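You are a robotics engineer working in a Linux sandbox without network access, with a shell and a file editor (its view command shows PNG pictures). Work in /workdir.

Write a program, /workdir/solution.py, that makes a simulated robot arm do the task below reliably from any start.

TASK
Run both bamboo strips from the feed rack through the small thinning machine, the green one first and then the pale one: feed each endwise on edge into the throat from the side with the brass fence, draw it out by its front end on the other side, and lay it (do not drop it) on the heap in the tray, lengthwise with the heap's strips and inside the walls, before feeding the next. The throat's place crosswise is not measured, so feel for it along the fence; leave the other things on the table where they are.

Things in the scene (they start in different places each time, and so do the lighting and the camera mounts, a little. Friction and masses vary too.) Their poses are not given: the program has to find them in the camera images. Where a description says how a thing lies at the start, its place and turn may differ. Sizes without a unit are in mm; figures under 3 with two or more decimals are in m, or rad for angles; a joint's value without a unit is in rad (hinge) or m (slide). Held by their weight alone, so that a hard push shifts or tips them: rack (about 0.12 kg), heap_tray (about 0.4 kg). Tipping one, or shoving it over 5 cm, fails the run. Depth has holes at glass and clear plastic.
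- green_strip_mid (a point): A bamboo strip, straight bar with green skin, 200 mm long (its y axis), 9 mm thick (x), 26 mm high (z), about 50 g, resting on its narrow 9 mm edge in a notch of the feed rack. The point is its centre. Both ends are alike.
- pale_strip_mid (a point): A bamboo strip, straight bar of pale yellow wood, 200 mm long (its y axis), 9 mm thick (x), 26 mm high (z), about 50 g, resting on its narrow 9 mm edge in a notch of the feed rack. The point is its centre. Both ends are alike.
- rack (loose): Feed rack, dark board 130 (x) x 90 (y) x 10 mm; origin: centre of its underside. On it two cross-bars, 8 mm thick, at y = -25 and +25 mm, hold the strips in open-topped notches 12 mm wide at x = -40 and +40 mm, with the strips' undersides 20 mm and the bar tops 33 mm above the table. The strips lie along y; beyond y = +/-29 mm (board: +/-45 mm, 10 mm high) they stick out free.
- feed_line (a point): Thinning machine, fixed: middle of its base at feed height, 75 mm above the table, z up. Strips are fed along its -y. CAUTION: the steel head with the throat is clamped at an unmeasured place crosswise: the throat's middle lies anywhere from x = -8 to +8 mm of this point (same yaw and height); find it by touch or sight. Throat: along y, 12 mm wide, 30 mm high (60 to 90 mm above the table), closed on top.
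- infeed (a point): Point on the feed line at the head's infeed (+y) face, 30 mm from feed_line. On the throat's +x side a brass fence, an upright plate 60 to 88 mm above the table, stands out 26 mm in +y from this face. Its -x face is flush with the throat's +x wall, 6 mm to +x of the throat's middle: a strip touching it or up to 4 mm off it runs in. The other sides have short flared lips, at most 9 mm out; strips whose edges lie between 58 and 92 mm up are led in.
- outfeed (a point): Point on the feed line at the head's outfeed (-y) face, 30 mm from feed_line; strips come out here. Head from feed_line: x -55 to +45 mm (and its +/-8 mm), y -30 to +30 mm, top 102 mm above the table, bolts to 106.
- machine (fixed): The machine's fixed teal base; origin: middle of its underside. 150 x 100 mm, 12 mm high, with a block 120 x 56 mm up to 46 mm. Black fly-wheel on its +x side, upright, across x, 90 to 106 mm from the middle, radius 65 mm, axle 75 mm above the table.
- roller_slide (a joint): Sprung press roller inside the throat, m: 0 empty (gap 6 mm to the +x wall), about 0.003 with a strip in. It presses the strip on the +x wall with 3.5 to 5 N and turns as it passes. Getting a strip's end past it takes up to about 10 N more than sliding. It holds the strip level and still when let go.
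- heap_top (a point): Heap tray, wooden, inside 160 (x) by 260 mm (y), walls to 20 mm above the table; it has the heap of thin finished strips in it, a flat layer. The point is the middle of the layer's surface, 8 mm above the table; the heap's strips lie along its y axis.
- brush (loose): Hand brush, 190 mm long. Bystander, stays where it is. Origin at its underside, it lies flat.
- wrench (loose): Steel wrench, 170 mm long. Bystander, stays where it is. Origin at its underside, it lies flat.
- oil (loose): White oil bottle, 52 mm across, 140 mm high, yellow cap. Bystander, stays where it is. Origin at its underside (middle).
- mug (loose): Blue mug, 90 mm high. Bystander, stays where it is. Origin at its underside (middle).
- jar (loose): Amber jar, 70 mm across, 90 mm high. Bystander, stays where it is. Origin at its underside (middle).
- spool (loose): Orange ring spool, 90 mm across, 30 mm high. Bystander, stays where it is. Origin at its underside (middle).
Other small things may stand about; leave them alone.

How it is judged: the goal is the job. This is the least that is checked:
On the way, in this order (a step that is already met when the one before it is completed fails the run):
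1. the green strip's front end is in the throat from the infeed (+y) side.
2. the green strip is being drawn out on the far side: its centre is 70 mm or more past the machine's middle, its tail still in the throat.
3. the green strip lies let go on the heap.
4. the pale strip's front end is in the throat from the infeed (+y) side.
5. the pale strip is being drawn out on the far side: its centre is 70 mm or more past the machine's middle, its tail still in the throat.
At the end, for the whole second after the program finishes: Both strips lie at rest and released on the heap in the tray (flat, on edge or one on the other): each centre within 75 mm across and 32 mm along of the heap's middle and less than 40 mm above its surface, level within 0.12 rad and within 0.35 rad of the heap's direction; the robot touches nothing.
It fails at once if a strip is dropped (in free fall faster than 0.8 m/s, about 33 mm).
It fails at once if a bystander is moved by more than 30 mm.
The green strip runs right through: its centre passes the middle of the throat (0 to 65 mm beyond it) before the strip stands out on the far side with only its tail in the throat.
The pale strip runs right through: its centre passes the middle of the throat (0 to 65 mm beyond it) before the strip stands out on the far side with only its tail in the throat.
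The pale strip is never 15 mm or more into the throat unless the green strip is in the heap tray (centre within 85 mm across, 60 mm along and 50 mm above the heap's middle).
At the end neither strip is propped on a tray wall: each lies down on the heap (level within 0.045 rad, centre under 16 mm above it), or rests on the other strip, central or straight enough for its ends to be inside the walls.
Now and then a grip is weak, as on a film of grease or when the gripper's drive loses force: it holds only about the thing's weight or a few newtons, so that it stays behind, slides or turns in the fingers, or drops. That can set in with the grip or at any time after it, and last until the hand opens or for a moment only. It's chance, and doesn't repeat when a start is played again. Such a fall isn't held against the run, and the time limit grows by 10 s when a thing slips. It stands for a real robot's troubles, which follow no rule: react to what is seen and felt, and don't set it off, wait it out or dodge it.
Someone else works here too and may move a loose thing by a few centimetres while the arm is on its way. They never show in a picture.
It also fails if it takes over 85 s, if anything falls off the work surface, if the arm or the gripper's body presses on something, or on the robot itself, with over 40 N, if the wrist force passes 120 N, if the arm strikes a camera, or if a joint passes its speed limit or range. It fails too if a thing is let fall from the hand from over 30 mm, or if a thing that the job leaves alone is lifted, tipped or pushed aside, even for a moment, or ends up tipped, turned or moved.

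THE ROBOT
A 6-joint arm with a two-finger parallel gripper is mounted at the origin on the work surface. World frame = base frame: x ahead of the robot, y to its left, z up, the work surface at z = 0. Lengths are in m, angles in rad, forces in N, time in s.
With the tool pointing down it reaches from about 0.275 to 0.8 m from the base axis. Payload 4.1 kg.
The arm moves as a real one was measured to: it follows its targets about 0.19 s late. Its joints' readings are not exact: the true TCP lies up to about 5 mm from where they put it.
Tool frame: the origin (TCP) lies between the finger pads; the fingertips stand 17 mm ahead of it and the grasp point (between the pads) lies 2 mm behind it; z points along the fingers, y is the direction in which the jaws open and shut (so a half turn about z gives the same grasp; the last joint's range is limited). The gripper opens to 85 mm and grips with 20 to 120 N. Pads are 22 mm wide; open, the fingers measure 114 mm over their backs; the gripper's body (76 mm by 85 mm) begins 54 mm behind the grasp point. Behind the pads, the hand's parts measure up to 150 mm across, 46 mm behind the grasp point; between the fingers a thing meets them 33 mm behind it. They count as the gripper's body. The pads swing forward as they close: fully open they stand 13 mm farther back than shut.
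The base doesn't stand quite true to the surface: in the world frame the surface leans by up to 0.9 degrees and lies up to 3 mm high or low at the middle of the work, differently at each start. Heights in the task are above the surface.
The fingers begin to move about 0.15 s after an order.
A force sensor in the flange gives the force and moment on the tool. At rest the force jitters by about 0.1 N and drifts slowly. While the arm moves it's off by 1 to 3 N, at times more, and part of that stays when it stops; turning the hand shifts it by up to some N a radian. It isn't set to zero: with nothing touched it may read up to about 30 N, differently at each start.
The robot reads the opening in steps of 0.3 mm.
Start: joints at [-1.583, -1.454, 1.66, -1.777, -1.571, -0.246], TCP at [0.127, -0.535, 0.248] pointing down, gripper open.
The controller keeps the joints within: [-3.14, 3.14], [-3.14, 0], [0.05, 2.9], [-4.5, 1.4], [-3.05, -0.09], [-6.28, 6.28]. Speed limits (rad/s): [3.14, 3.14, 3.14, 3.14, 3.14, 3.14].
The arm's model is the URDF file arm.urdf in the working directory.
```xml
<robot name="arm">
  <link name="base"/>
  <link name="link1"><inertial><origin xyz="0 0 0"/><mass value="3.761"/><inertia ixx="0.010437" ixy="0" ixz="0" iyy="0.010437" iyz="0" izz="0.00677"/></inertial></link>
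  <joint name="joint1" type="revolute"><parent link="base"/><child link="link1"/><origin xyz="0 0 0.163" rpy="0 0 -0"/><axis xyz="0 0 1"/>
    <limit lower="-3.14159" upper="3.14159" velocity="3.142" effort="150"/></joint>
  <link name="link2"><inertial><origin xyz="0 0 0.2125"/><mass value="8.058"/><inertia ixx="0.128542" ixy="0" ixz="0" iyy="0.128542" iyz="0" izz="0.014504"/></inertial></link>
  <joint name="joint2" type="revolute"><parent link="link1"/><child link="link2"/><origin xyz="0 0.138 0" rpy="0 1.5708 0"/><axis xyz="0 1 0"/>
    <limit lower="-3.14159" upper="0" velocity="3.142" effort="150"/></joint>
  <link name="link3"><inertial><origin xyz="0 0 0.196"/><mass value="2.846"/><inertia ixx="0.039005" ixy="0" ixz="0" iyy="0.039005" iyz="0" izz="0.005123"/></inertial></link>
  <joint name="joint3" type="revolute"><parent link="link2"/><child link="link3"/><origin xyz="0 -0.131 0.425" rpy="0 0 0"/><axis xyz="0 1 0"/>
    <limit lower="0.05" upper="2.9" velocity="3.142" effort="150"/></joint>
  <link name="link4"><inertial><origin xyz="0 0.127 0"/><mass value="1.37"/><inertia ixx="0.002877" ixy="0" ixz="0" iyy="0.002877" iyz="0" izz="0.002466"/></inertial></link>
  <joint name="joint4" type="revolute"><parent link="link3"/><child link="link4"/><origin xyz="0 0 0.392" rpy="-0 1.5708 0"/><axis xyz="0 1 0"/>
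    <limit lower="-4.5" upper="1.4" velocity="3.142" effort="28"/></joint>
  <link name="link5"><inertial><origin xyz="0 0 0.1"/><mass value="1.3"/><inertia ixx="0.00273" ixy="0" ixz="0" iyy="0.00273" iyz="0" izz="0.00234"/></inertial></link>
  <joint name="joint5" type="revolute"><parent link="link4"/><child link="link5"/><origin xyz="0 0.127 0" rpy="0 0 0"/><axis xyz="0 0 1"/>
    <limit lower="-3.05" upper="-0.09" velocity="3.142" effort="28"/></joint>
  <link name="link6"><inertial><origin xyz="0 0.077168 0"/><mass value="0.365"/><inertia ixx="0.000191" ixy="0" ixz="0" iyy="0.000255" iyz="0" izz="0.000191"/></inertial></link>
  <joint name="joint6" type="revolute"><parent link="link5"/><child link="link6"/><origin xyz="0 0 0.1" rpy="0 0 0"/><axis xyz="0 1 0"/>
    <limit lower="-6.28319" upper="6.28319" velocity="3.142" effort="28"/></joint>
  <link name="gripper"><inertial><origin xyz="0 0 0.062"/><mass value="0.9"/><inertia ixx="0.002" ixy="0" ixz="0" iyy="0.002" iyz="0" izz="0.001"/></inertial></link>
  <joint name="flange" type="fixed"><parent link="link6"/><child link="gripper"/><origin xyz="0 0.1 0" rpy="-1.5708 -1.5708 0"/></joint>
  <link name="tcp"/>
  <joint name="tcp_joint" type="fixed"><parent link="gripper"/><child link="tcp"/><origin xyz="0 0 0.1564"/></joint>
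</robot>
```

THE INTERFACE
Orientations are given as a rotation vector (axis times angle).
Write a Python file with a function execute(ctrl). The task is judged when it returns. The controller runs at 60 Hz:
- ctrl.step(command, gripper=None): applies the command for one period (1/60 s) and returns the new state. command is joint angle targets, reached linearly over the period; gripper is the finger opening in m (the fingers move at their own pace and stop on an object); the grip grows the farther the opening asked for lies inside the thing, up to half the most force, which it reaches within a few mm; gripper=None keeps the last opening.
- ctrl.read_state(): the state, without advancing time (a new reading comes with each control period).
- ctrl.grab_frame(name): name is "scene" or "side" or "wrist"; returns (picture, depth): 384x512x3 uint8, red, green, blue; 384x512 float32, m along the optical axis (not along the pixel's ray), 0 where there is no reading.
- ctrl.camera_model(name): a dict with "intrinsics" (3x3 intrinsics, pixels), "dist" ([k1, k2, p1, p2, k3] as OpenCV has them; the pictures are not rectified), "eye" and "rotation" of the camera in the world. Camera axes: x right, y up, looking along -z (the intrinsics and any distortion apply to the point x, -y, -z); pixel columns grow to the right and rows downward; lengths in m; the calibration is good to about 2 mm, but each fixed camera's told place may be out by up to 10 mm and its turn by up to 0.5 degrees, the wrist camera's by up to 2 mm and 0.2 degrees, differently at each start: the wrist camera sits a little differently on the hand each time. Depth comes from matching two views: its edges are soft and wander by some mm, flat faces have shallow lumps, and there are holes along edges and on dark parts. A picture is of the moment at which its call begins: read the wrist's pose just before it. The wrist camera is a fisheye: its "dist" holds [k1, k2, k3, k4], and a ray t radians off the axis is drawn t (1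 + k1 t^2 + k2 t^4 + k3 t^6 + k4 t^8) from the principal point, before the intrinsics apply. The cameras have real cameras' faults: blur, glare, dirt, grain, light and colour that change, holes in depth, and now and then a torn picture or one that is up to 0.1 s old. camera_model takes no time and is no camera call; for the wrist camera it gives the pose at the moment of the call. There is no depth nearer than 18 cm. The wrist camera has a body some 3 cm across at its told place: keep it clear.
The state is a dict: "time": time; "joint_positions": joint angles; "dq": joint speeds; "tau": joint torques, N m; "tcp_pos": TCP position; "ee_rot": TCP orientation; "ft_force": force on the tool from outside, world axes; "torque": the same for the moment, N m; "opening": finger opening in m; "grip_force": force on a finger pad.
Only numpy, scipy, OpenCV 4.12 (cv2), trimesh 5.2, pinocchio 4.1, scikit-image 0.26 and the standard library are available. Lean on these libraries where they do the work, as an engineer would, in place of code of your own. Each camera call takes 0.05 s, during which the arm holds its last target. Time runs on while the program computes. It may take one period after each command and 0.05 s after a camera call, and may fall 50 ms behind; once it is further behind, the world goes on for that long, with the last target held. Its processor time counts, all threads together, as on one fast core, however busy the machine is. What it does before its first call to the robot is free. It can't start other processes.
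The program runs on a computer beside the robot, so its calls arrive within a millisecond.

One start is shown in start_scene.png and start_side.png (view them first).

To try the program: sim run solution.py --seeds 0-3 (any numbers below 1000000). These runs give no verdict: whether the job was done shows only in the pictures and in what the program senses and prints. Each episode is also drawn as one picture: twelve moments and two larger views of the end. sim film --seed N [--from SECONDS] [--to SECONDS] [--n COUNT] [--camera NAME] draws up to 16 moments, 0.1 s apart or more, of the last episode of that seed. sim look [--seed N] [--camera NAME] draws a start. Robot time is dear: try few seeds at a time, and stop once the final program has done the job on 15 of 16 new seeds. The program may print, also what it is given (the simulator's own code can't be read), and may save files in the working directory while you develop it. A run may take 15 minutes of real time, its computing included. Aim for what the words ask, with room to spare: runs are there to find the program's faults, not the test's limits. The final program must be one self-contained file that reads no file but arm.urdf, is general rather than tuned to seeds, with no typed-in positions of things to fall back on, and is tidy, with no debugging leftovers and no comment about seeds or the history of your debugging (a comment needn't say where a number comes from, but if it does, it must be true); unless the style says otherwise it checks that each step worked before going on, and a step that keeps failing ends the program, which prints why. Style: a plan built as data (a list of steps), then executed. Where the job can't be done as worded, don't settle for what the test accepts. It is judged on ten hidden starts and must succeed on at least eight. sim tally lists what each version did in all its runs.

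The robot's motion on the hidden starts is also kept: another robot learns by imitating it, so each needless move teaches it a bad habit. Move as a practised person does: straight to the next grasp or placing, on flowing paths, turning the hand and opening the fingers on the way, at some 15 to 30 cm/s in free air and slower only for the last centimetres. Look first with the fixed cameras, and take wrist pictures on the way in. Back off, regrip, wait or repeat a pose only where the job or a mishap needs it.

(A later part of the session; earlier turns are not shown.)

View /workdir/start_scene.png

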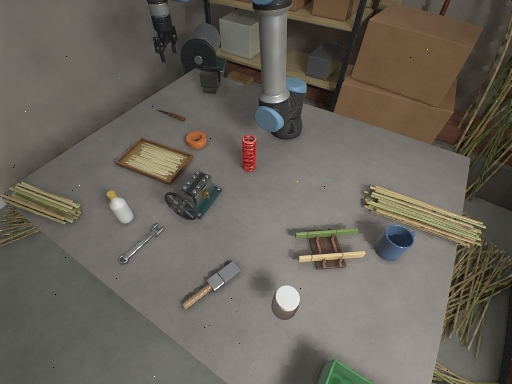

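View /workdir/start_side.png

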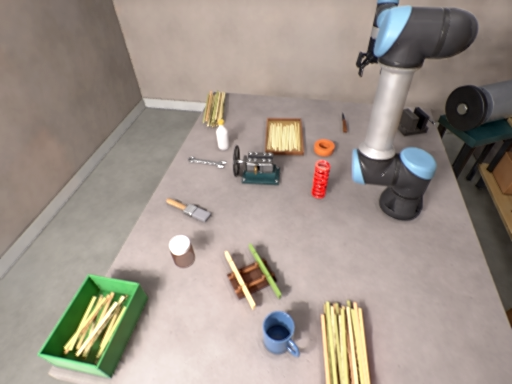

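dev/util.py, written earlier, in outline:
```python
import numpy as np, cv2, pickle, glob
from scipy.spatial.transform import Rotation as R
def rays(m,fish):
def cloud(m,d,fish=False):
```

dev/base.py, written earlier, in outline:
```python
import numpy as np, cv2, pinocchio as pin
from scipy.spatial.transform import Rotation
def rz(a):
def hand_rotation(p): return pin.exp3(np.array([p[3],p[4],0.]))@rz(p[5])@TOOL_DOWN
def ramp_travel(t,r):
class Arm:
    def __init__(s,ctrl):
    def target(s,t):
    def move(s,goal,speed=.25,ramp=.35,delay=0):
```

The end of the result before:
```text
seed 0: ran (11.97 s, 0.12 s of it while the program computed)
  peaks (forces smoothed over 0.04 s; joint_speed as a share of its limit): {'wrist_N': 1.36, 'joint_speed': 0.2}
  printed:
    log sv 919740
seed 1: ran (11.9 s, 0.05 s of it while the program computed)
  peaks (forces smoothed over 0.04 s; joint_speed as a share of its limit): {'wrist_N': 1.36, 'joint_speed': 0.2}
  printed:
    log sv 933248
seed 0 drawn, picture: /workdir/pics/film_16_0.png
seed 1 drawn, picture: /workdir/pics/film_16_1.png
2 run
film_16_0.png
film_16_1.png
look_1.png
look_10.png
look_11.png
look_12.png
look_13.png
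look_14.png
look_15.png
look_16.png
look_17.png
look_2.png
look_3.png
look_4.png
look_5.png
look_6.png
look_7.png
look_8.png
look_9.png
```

```bash
cd /workdir/dev; cat >> util.py <<'E'
def plot(series,fn,W=1500,H=220):
    ims=[]
    for name,t,Y in series:
        Y=np.asarray(Y,float).reshape(len(t),-1);t=np.asarray(t);im=np.full((H,W,3),255,np.uint8);lo,hi=Y.min(),Y.max()+1e-9
        X=lambda x:(60+(x-t[0])/(t[-1]-t[0])*(W-70));V=lambda y:(H-15-(y-lo)/(hi-lo)*(H-30))
        stp=0.5 if t[-1]-t[0]<12 else 1 if t[-1]-t[0]<35 else 2
        for s in np.arange(np.ceil(t[0]),t[-1],stp): cv2.line(im,(int(X(s)),0),(int(X(s)),H),(225,225,225));cv2.putText(im,'%g'%s,(int(X(s)),H-2),0,.35,(0,0,0))
        for y in np.linspace(lo,hi,5): cv2.line(im,(60,int(V(y))),(W,int(V(y))),(225,225,225));cv2.putText(im,'%.3g'%y,(2,int(V(y))+4),0,.38,(0,0,0))
        for k in range(Y.shape[1]): cv2.polylines(im,[np.c_[X(t),V(Y[:,k])].astype(np.int32)],False,[(0,0,220),(0,150,0),(220,0,0),(0,0,0)][k%4],1,cv2.LINE_AA)
        cv2.putText(im,name,(70,14),0,.5,(0,0,0));ims.append(im)
    cv2.imwrite(fn,np.vstack(ims))
def plane(P,c0=None,r=0.25):
    k=(abs(P[:,2])<0.03)&((P[:,0]>0.2)&(P[:,0]<0.8)&(abs(P[:,1])<0.5) if c0 is None else np.linalg.norm(P[:,:2]-c0,axis=1)<r);Q=P[k];A=np.c_[Q[:,:2],np.ones(len(Q))]
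    w=np.ones(len(Q),bool)
    for t in (0.01,0.005,0.003,0.002,0.002):
        c=np.linalg.lstsq(A[w],Q[w,2],rcond=None)[0];w=abs(A@c-Q[:,2])<t
    return c
E
cat > v3.py <<'E'
from util import *
from base import *
d=pickle.load(open('/workdir/data/sv_933248.pkl','rb'))
S=d['steps'];t=np.array([s[2]['time'] for s in S]);g=lambda k:np.array([s[2][k] for s in S])
qc=np.array([s[0] for s in S]);q=g('joint_positions')
plot([('F',t,g('ft_force')-g('ft_force')[0]),('T',t,g('torque')-g('torque')[0]),('v',t,np.gradient(g('tcp_pos'),t,axis=0)),('qerr',t,(qc-q)[:,:3]),('open',t,g('opening')),('gf',t,g('grip_force'))],'m1.png')
for j in range(6):
    best=min((np.std(np.interp(t-L,t,qc[:,j])-q[:,j]),L) for L in np.arange(.1,.3,.005));print(j,best,(qc-q)[-1,j])
W=[f for f in d['frames'] if f[0]=='wrist']
for i,(n,st,m,(im,de)) in enumerate(W):
    P=cloud(m,de,True)[de>0];c=plane(P,m['eye'][:2]);print(i,round(st['time'],2),st['tcp_pos'].round(3),c[:2].round(4),round(c@[.5,.05,1],4))
cv2.imwrite('m2.png',np.vstack([np.hstack([cv2.resize(W[i][3][0][60:300,96:416,::-1],None,fx=2,fy=2,interpolation=cv2.INTER_CUBIC) for i in r]) for r in ((6,8,10),(11,13,16),(18,20,22))]))
E
python v3.py
```

View /workdir/dev/m1.png

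View /workdir/dev/m2.png

View /workdir/pics/film_16_1.png

```text
0 (np.float64(0.0032806397857663957), np.float64(0.18500000000000008)) -0.00016948745081232786
1 (np.float64(0.001699455622256241), np.float64(0.18500000000000008)) -7.819625233351779e-05
2 (np.float64(0.0018953658616625724), np.float64(0.18500000000000008)) 0.00010265214808780065
3 (np.float64(0.0004900336474650199), np.float64(0.18500000000000008)) -1.9549208544411556e-05
4 (np.float64(4.6464953872062975e-05), np.float64(0.29500000000000015)) 5.0130928399561014e-06
5 (np.float64(0.004438474833245461), np.float64(0.19000000000000009)) -0.0007054874485206142
0 0.43 [ 0.135 -0.529  0.247] [-0.0138 -0.009 ] -0.0033
1 0.82 [ 0.199 -0.481  0.239] [-0.0127 -0.0094] -0.0028
2 1.2 [ 0.274 -0.424  0.229] [-0.011  -0.0091] -0.0018
3 1.58 [ 0.35  -0.366  0.22 ] [-0.0093 -0.0093] -0.0013
4 1.97 [ 0.425 -0.308  0.21 ] [-0.0072 -0.0079] -0.0002
5 2.35 [ 0.49  -0.258  0.201] [-0.0059 -0.0067] 0.0004
6 2.73 [ 0.5  -0.25  0.2 ] [-0.0056 -0.0066] 0.0005
7 2.78 [ 0.5  -0.25  0.2 ] [-0.0058 -0.0064] 0.0006
8 2.83 [ 0.5  -0.25  0.2 ] [-0.0056 -0.0068] 0.0005
9 3.22 [ 0.5   -0.24   0.199] [-0.0056 -0.0062] 0.0007
10 3.6 [ 0.501 -0.161  0.194] [ 0.0004 -0.0016] 0.0031
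11 3.98 [ 0.501 -0.065  0.188] [ 0.0176 -0.0132] 0.0032
12 4.37 [0.501 0.028 0.182] [ 0.0186 -0.013 ] 0.0041
13 4.75 [0.5   0.059 0.18 ] [ 0.0113 -0.0107] 0.0035
14 4.88 [0.5  0.06 0.18] [ 0.0124 -0.0112] 0.0036
15 4.93 [0.5  0.06 0.18] [ 0.0116 -0.0114] 0.0035
16 5.32 [0.5   0.07  0.179] [ 0.0072 -0.0098] 0.0031
17 5.7 [0.501 0.149 0.169] [-0.0028 -0.0024] 0.002
18 6.08 [0.501 0.243 0.157] [-0.0032 -0.0006] 0.0019
19 6.47 [0.5   0.297 0.15 ] [-0.0029  0.0005] 0.0019
20 6.72 [0.5  0.3  0.15] [-0.003   0.0006] 0.0019
21 6.77 [0.5  0.3  0.15] [-0.0029  0.0006] 0.0019
22 7.15 [0.501 0.3   0.15 ] [-0.0029  0.0006] 0.0019
23 7.53 [0.505 0.3   0.15 ] [-0.0029  0.0005] 0.0019
24 7.92 [0.509 0.3   0.15 ] [-0.0029  0.0004] 0.0019
25 8.3 [0.51 0.3  0.15] [-0.003   0.0006] 0.0018
26 8.35 [0.51 0.3  0.15] [-0.0029  0.0006] 0.0018
27 8.4 [0.51 0.3  0.15] [-0.0028  0.0005] 0.0018
28 8.78 [0.51  0.297 0.15 ] [-0.0028  0.0004] 0.0019
29 9.17 [0.51  0.271 0.15 ] [-0.0033  0.0002] 0.0018
30 9.55 [0.51  0.241 0.15 ] [-0.0034 -0.0002] 0.0019
31 9.93 [0.51  0.211 0.15 ] [-0.0033 -0.0009] 0.0019
32 10.32 [0.51 0.2  0.15] [-0.0032 -0.0008] 0.002
33 10.45 [0.51 0.2  0.15] [-0.0031 -0.0011] 0.002
34 10.5 [0.51 0.2  0.15] [-0.0033 -0.0011] 0.002
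```

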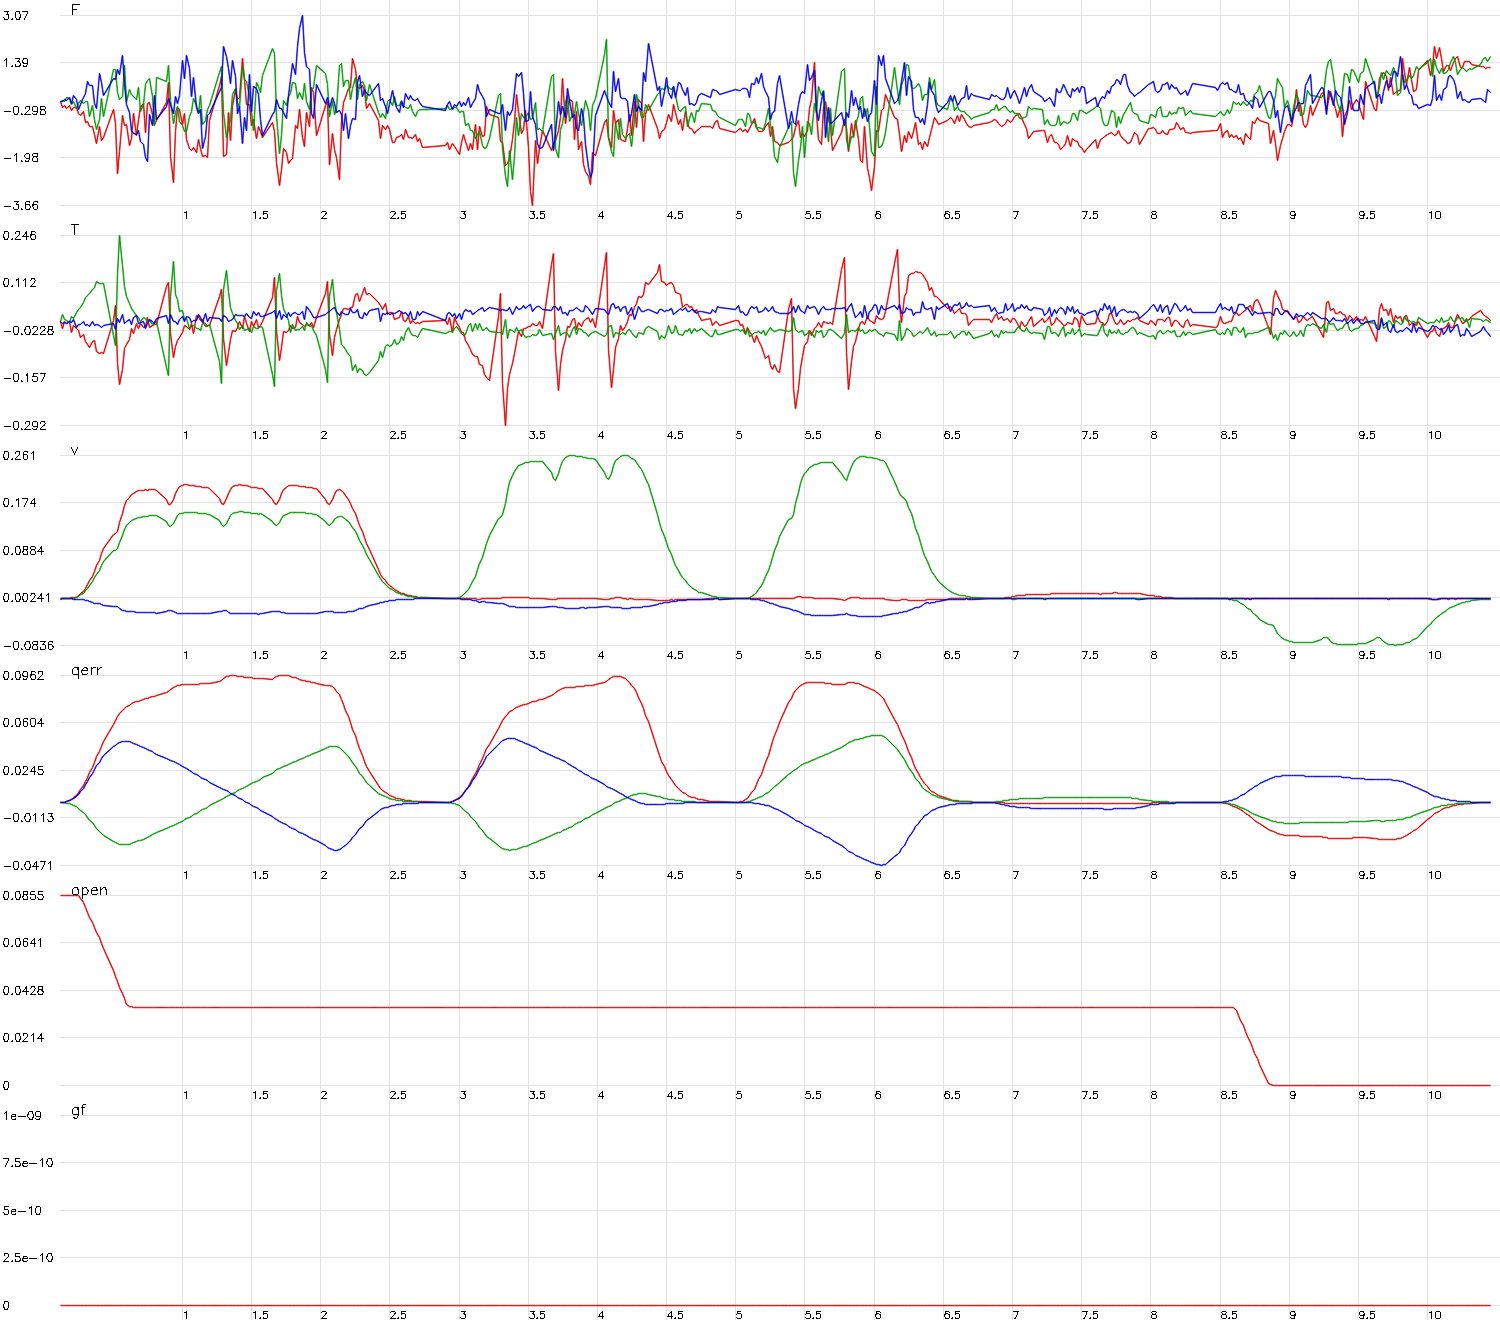

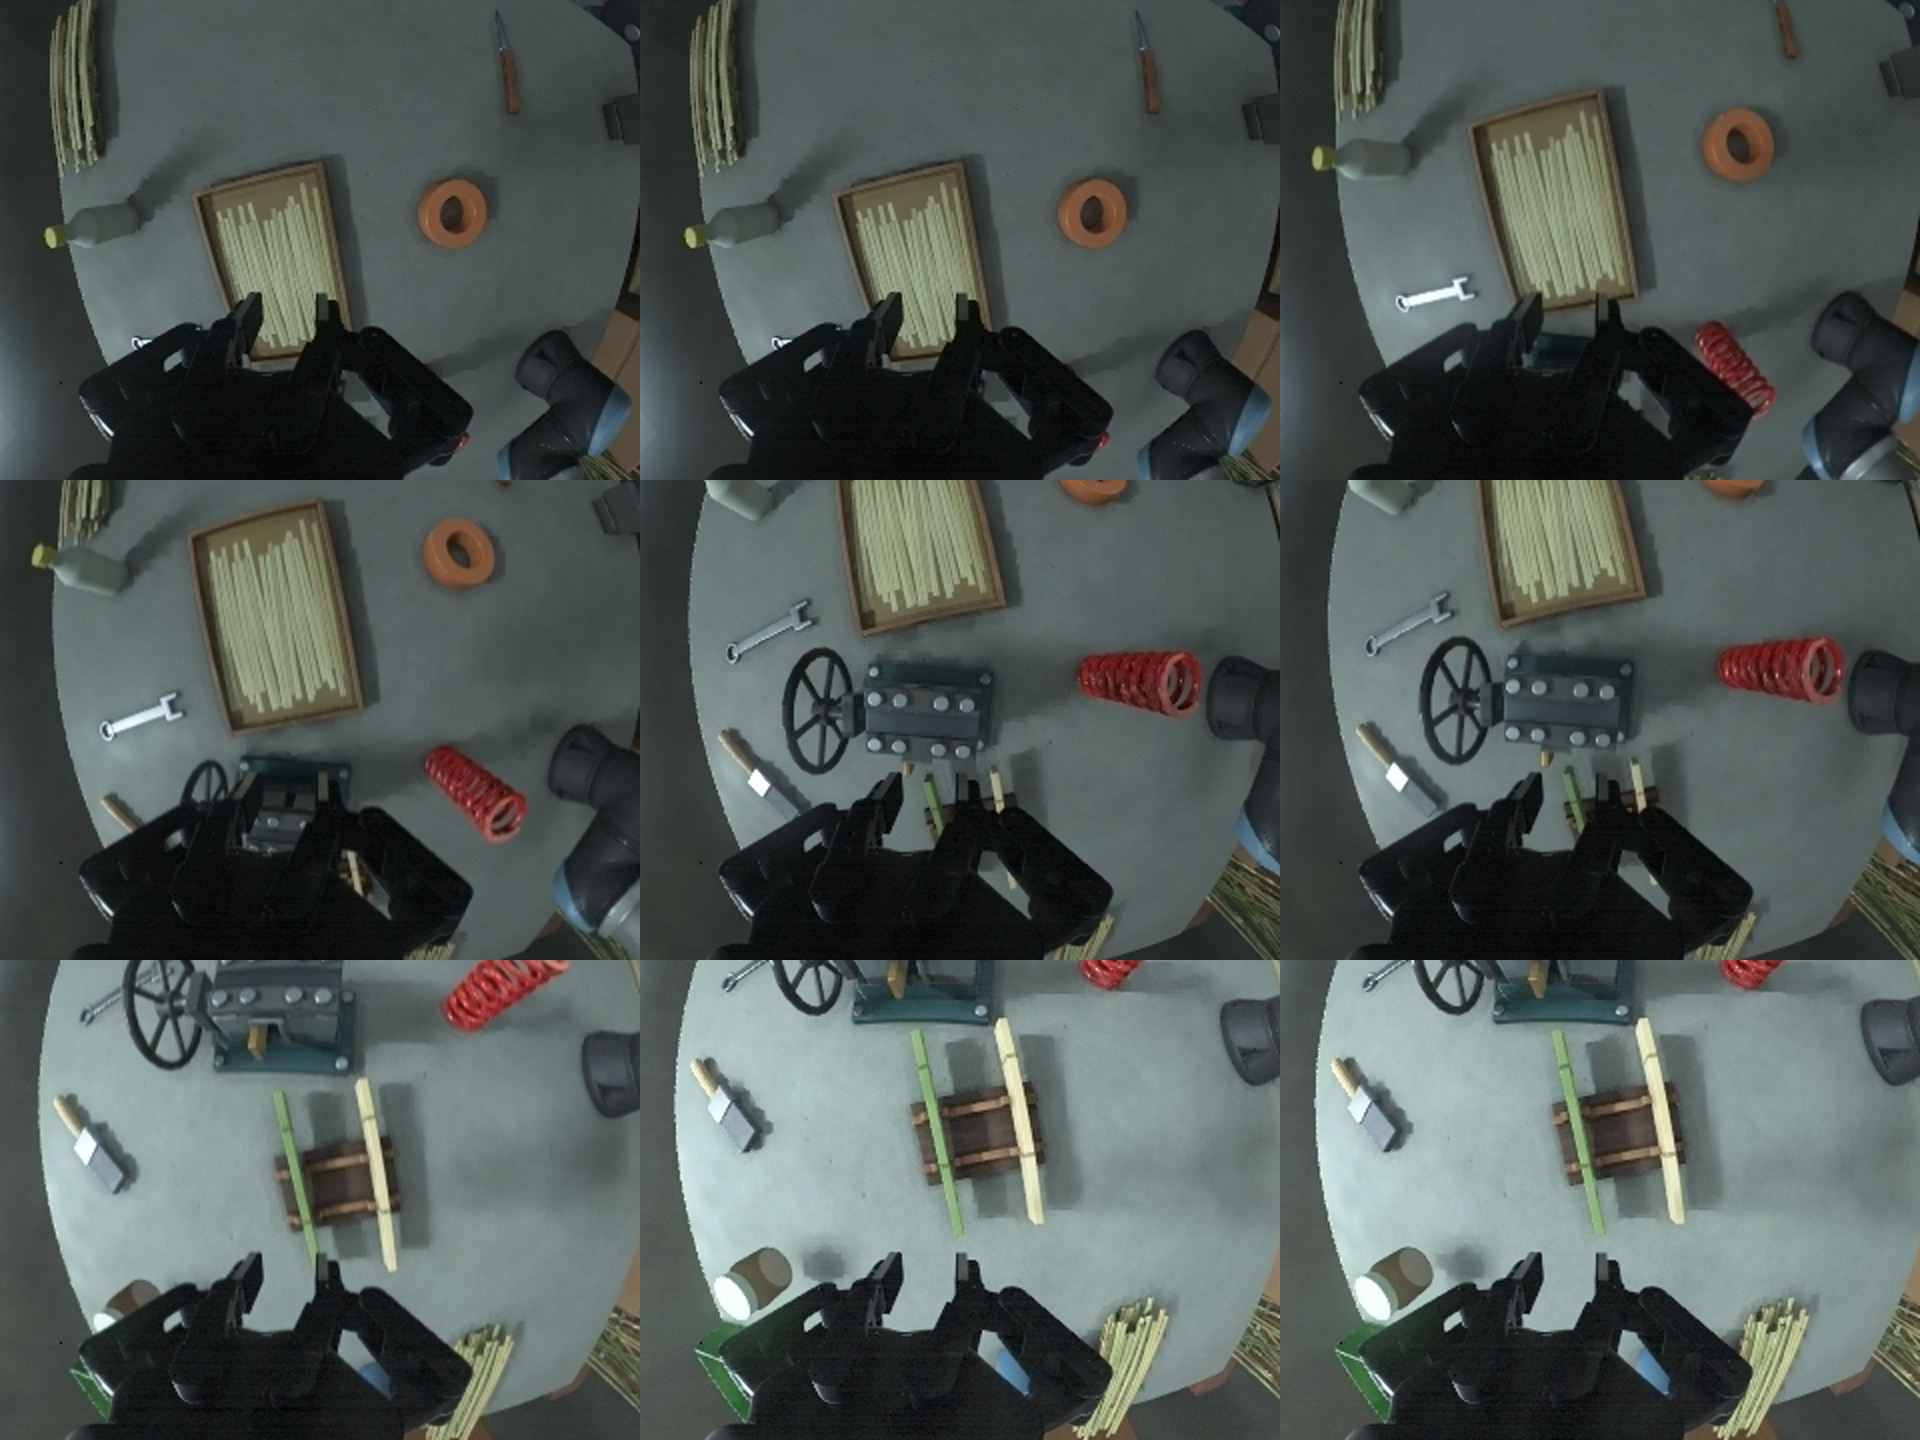

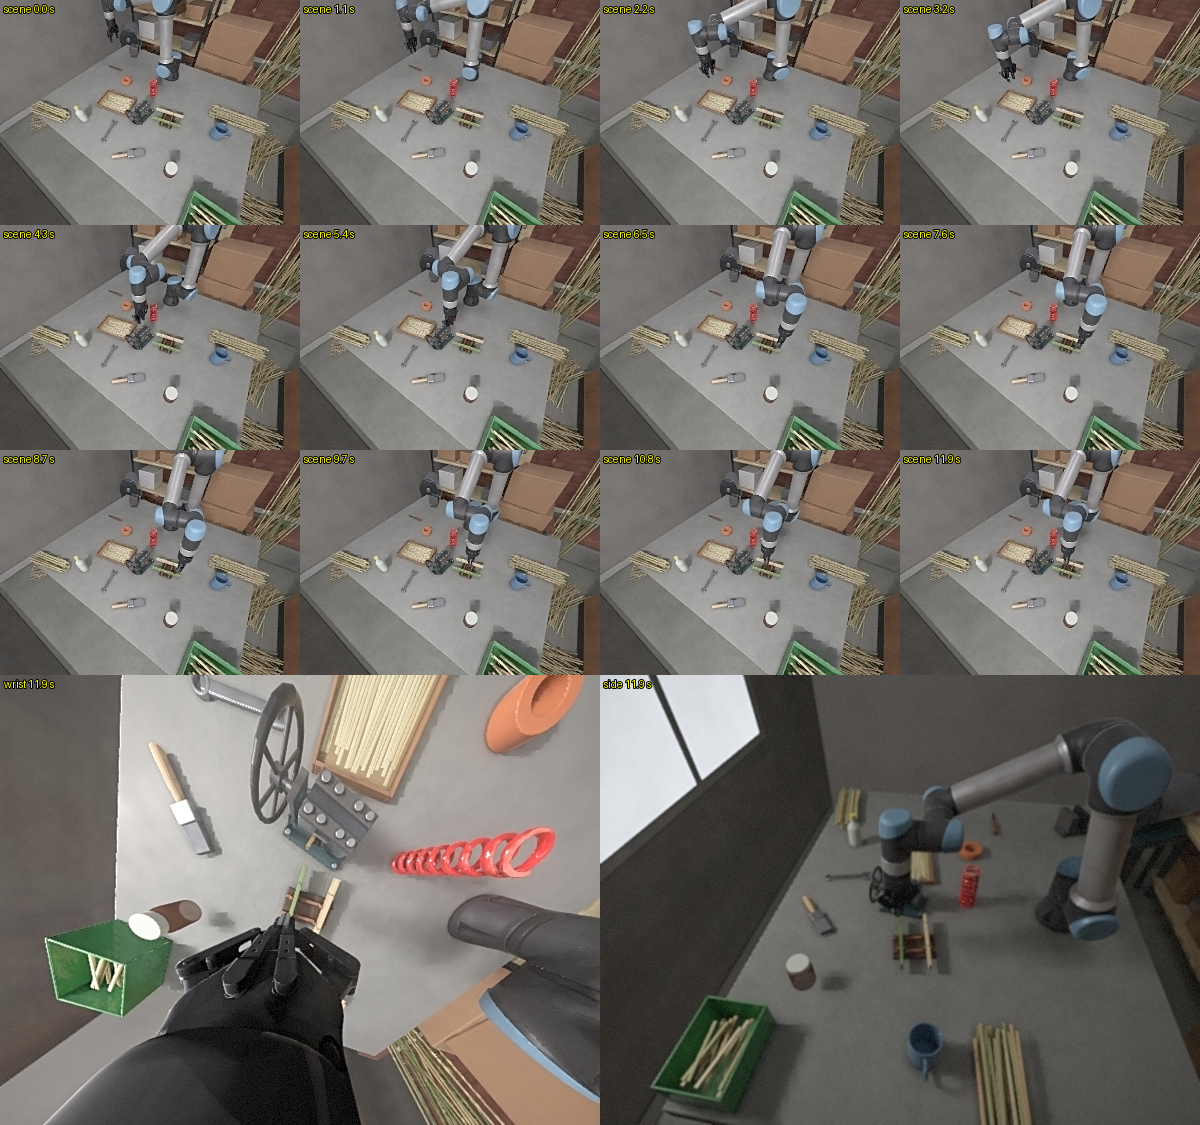

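```bash
cd /workdir/dev; cat > v4.py <<'E'
from util import *
out=[]
for f,sel,c in (('933248',(12,14,16,17,18,20),(0.5,0.06)),('919740',(12,14,16,17,18,20),(0.52,0.1))):
  d=pickle.load(open('/workdir/data/sv_%s.pkl'%f,'rb'))
  W=[f for f in d['frames'] if f[0]=='wrist']
  for i in sel:
    n,st,m,(im,de)=W[i]
    P=cloud(m,de,True)[de>0];pl=plane(P[P[:,1]>-0.1],np.array(c));P[:,2]-=P[:,:2]@pl[:2]+pl[2];print(i,pl.round(4),round(pl@[.5,.05,1],4))
    a,b=top(P,im[de>0],x0=c[0]-.14,x1=c[0]+.16,y0=c[1]-.2,y1=c[1]+.2,res=.0006,rad=2,zmax=.13)
    out.append(b[:498,:665])
cv2.imwrite('m1.png',np.vstack([np.hstack(out[i:i+3]) for i in range(0,12,3)]))
d=pickle.load(open('/workdir/data/sv_933248.pkl','rb'));W=[f for f in d['frames'] if f[0]=='wrist']
cv2.imwrite('m2.png',np.vstack([np.hstack([cv2.resize(x,None,fx=6,fy=6,interpolation=cv2.INTER_CUBIC) for x in (W[i][3][0][r:r+100,160:300,::-1],cv2.applyColorMap(np.clip((W[i][3][1][r:r+100,160:300]-.17)*1500,0,255).astype(np.uint8),cv2.COLORMAP_TURBO))]) for i,r in ((14,120),(17,70),(18,30))]))
E
python v4.py
```

View /workdir/dev/m1.png

View /workdir/dev/m2.png

```text
12 [-0.0033 -0.0038  0.0036] 0.0018
14 [-0.0028 -0.0035  0.0035] 0.0019
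16 [-0.0031 -0.0033  0.0037] 0.002
17 [-0.0031 -0.0018  0.0036] 0.002
18 [-0.0033 -0.0005  0.0036] 0.0019
20 [-0.0029  0.0008  0.0033] 0.0019
12 [ 0.0104  0.0042 -0.0001] 0.0052
14 [ 0.0108  0.0053 -0.0003] 0.0053
16 [ 0.0108  0.0055 -0.0003] 0.0053
17 [ 0.0108  0.0072 -0.0004] 0.0054
18 [ 0.0113  0.009  -0.0008] 0.0053
20 [ 0.0111  0.0099 -0.0008] 0.0053
```

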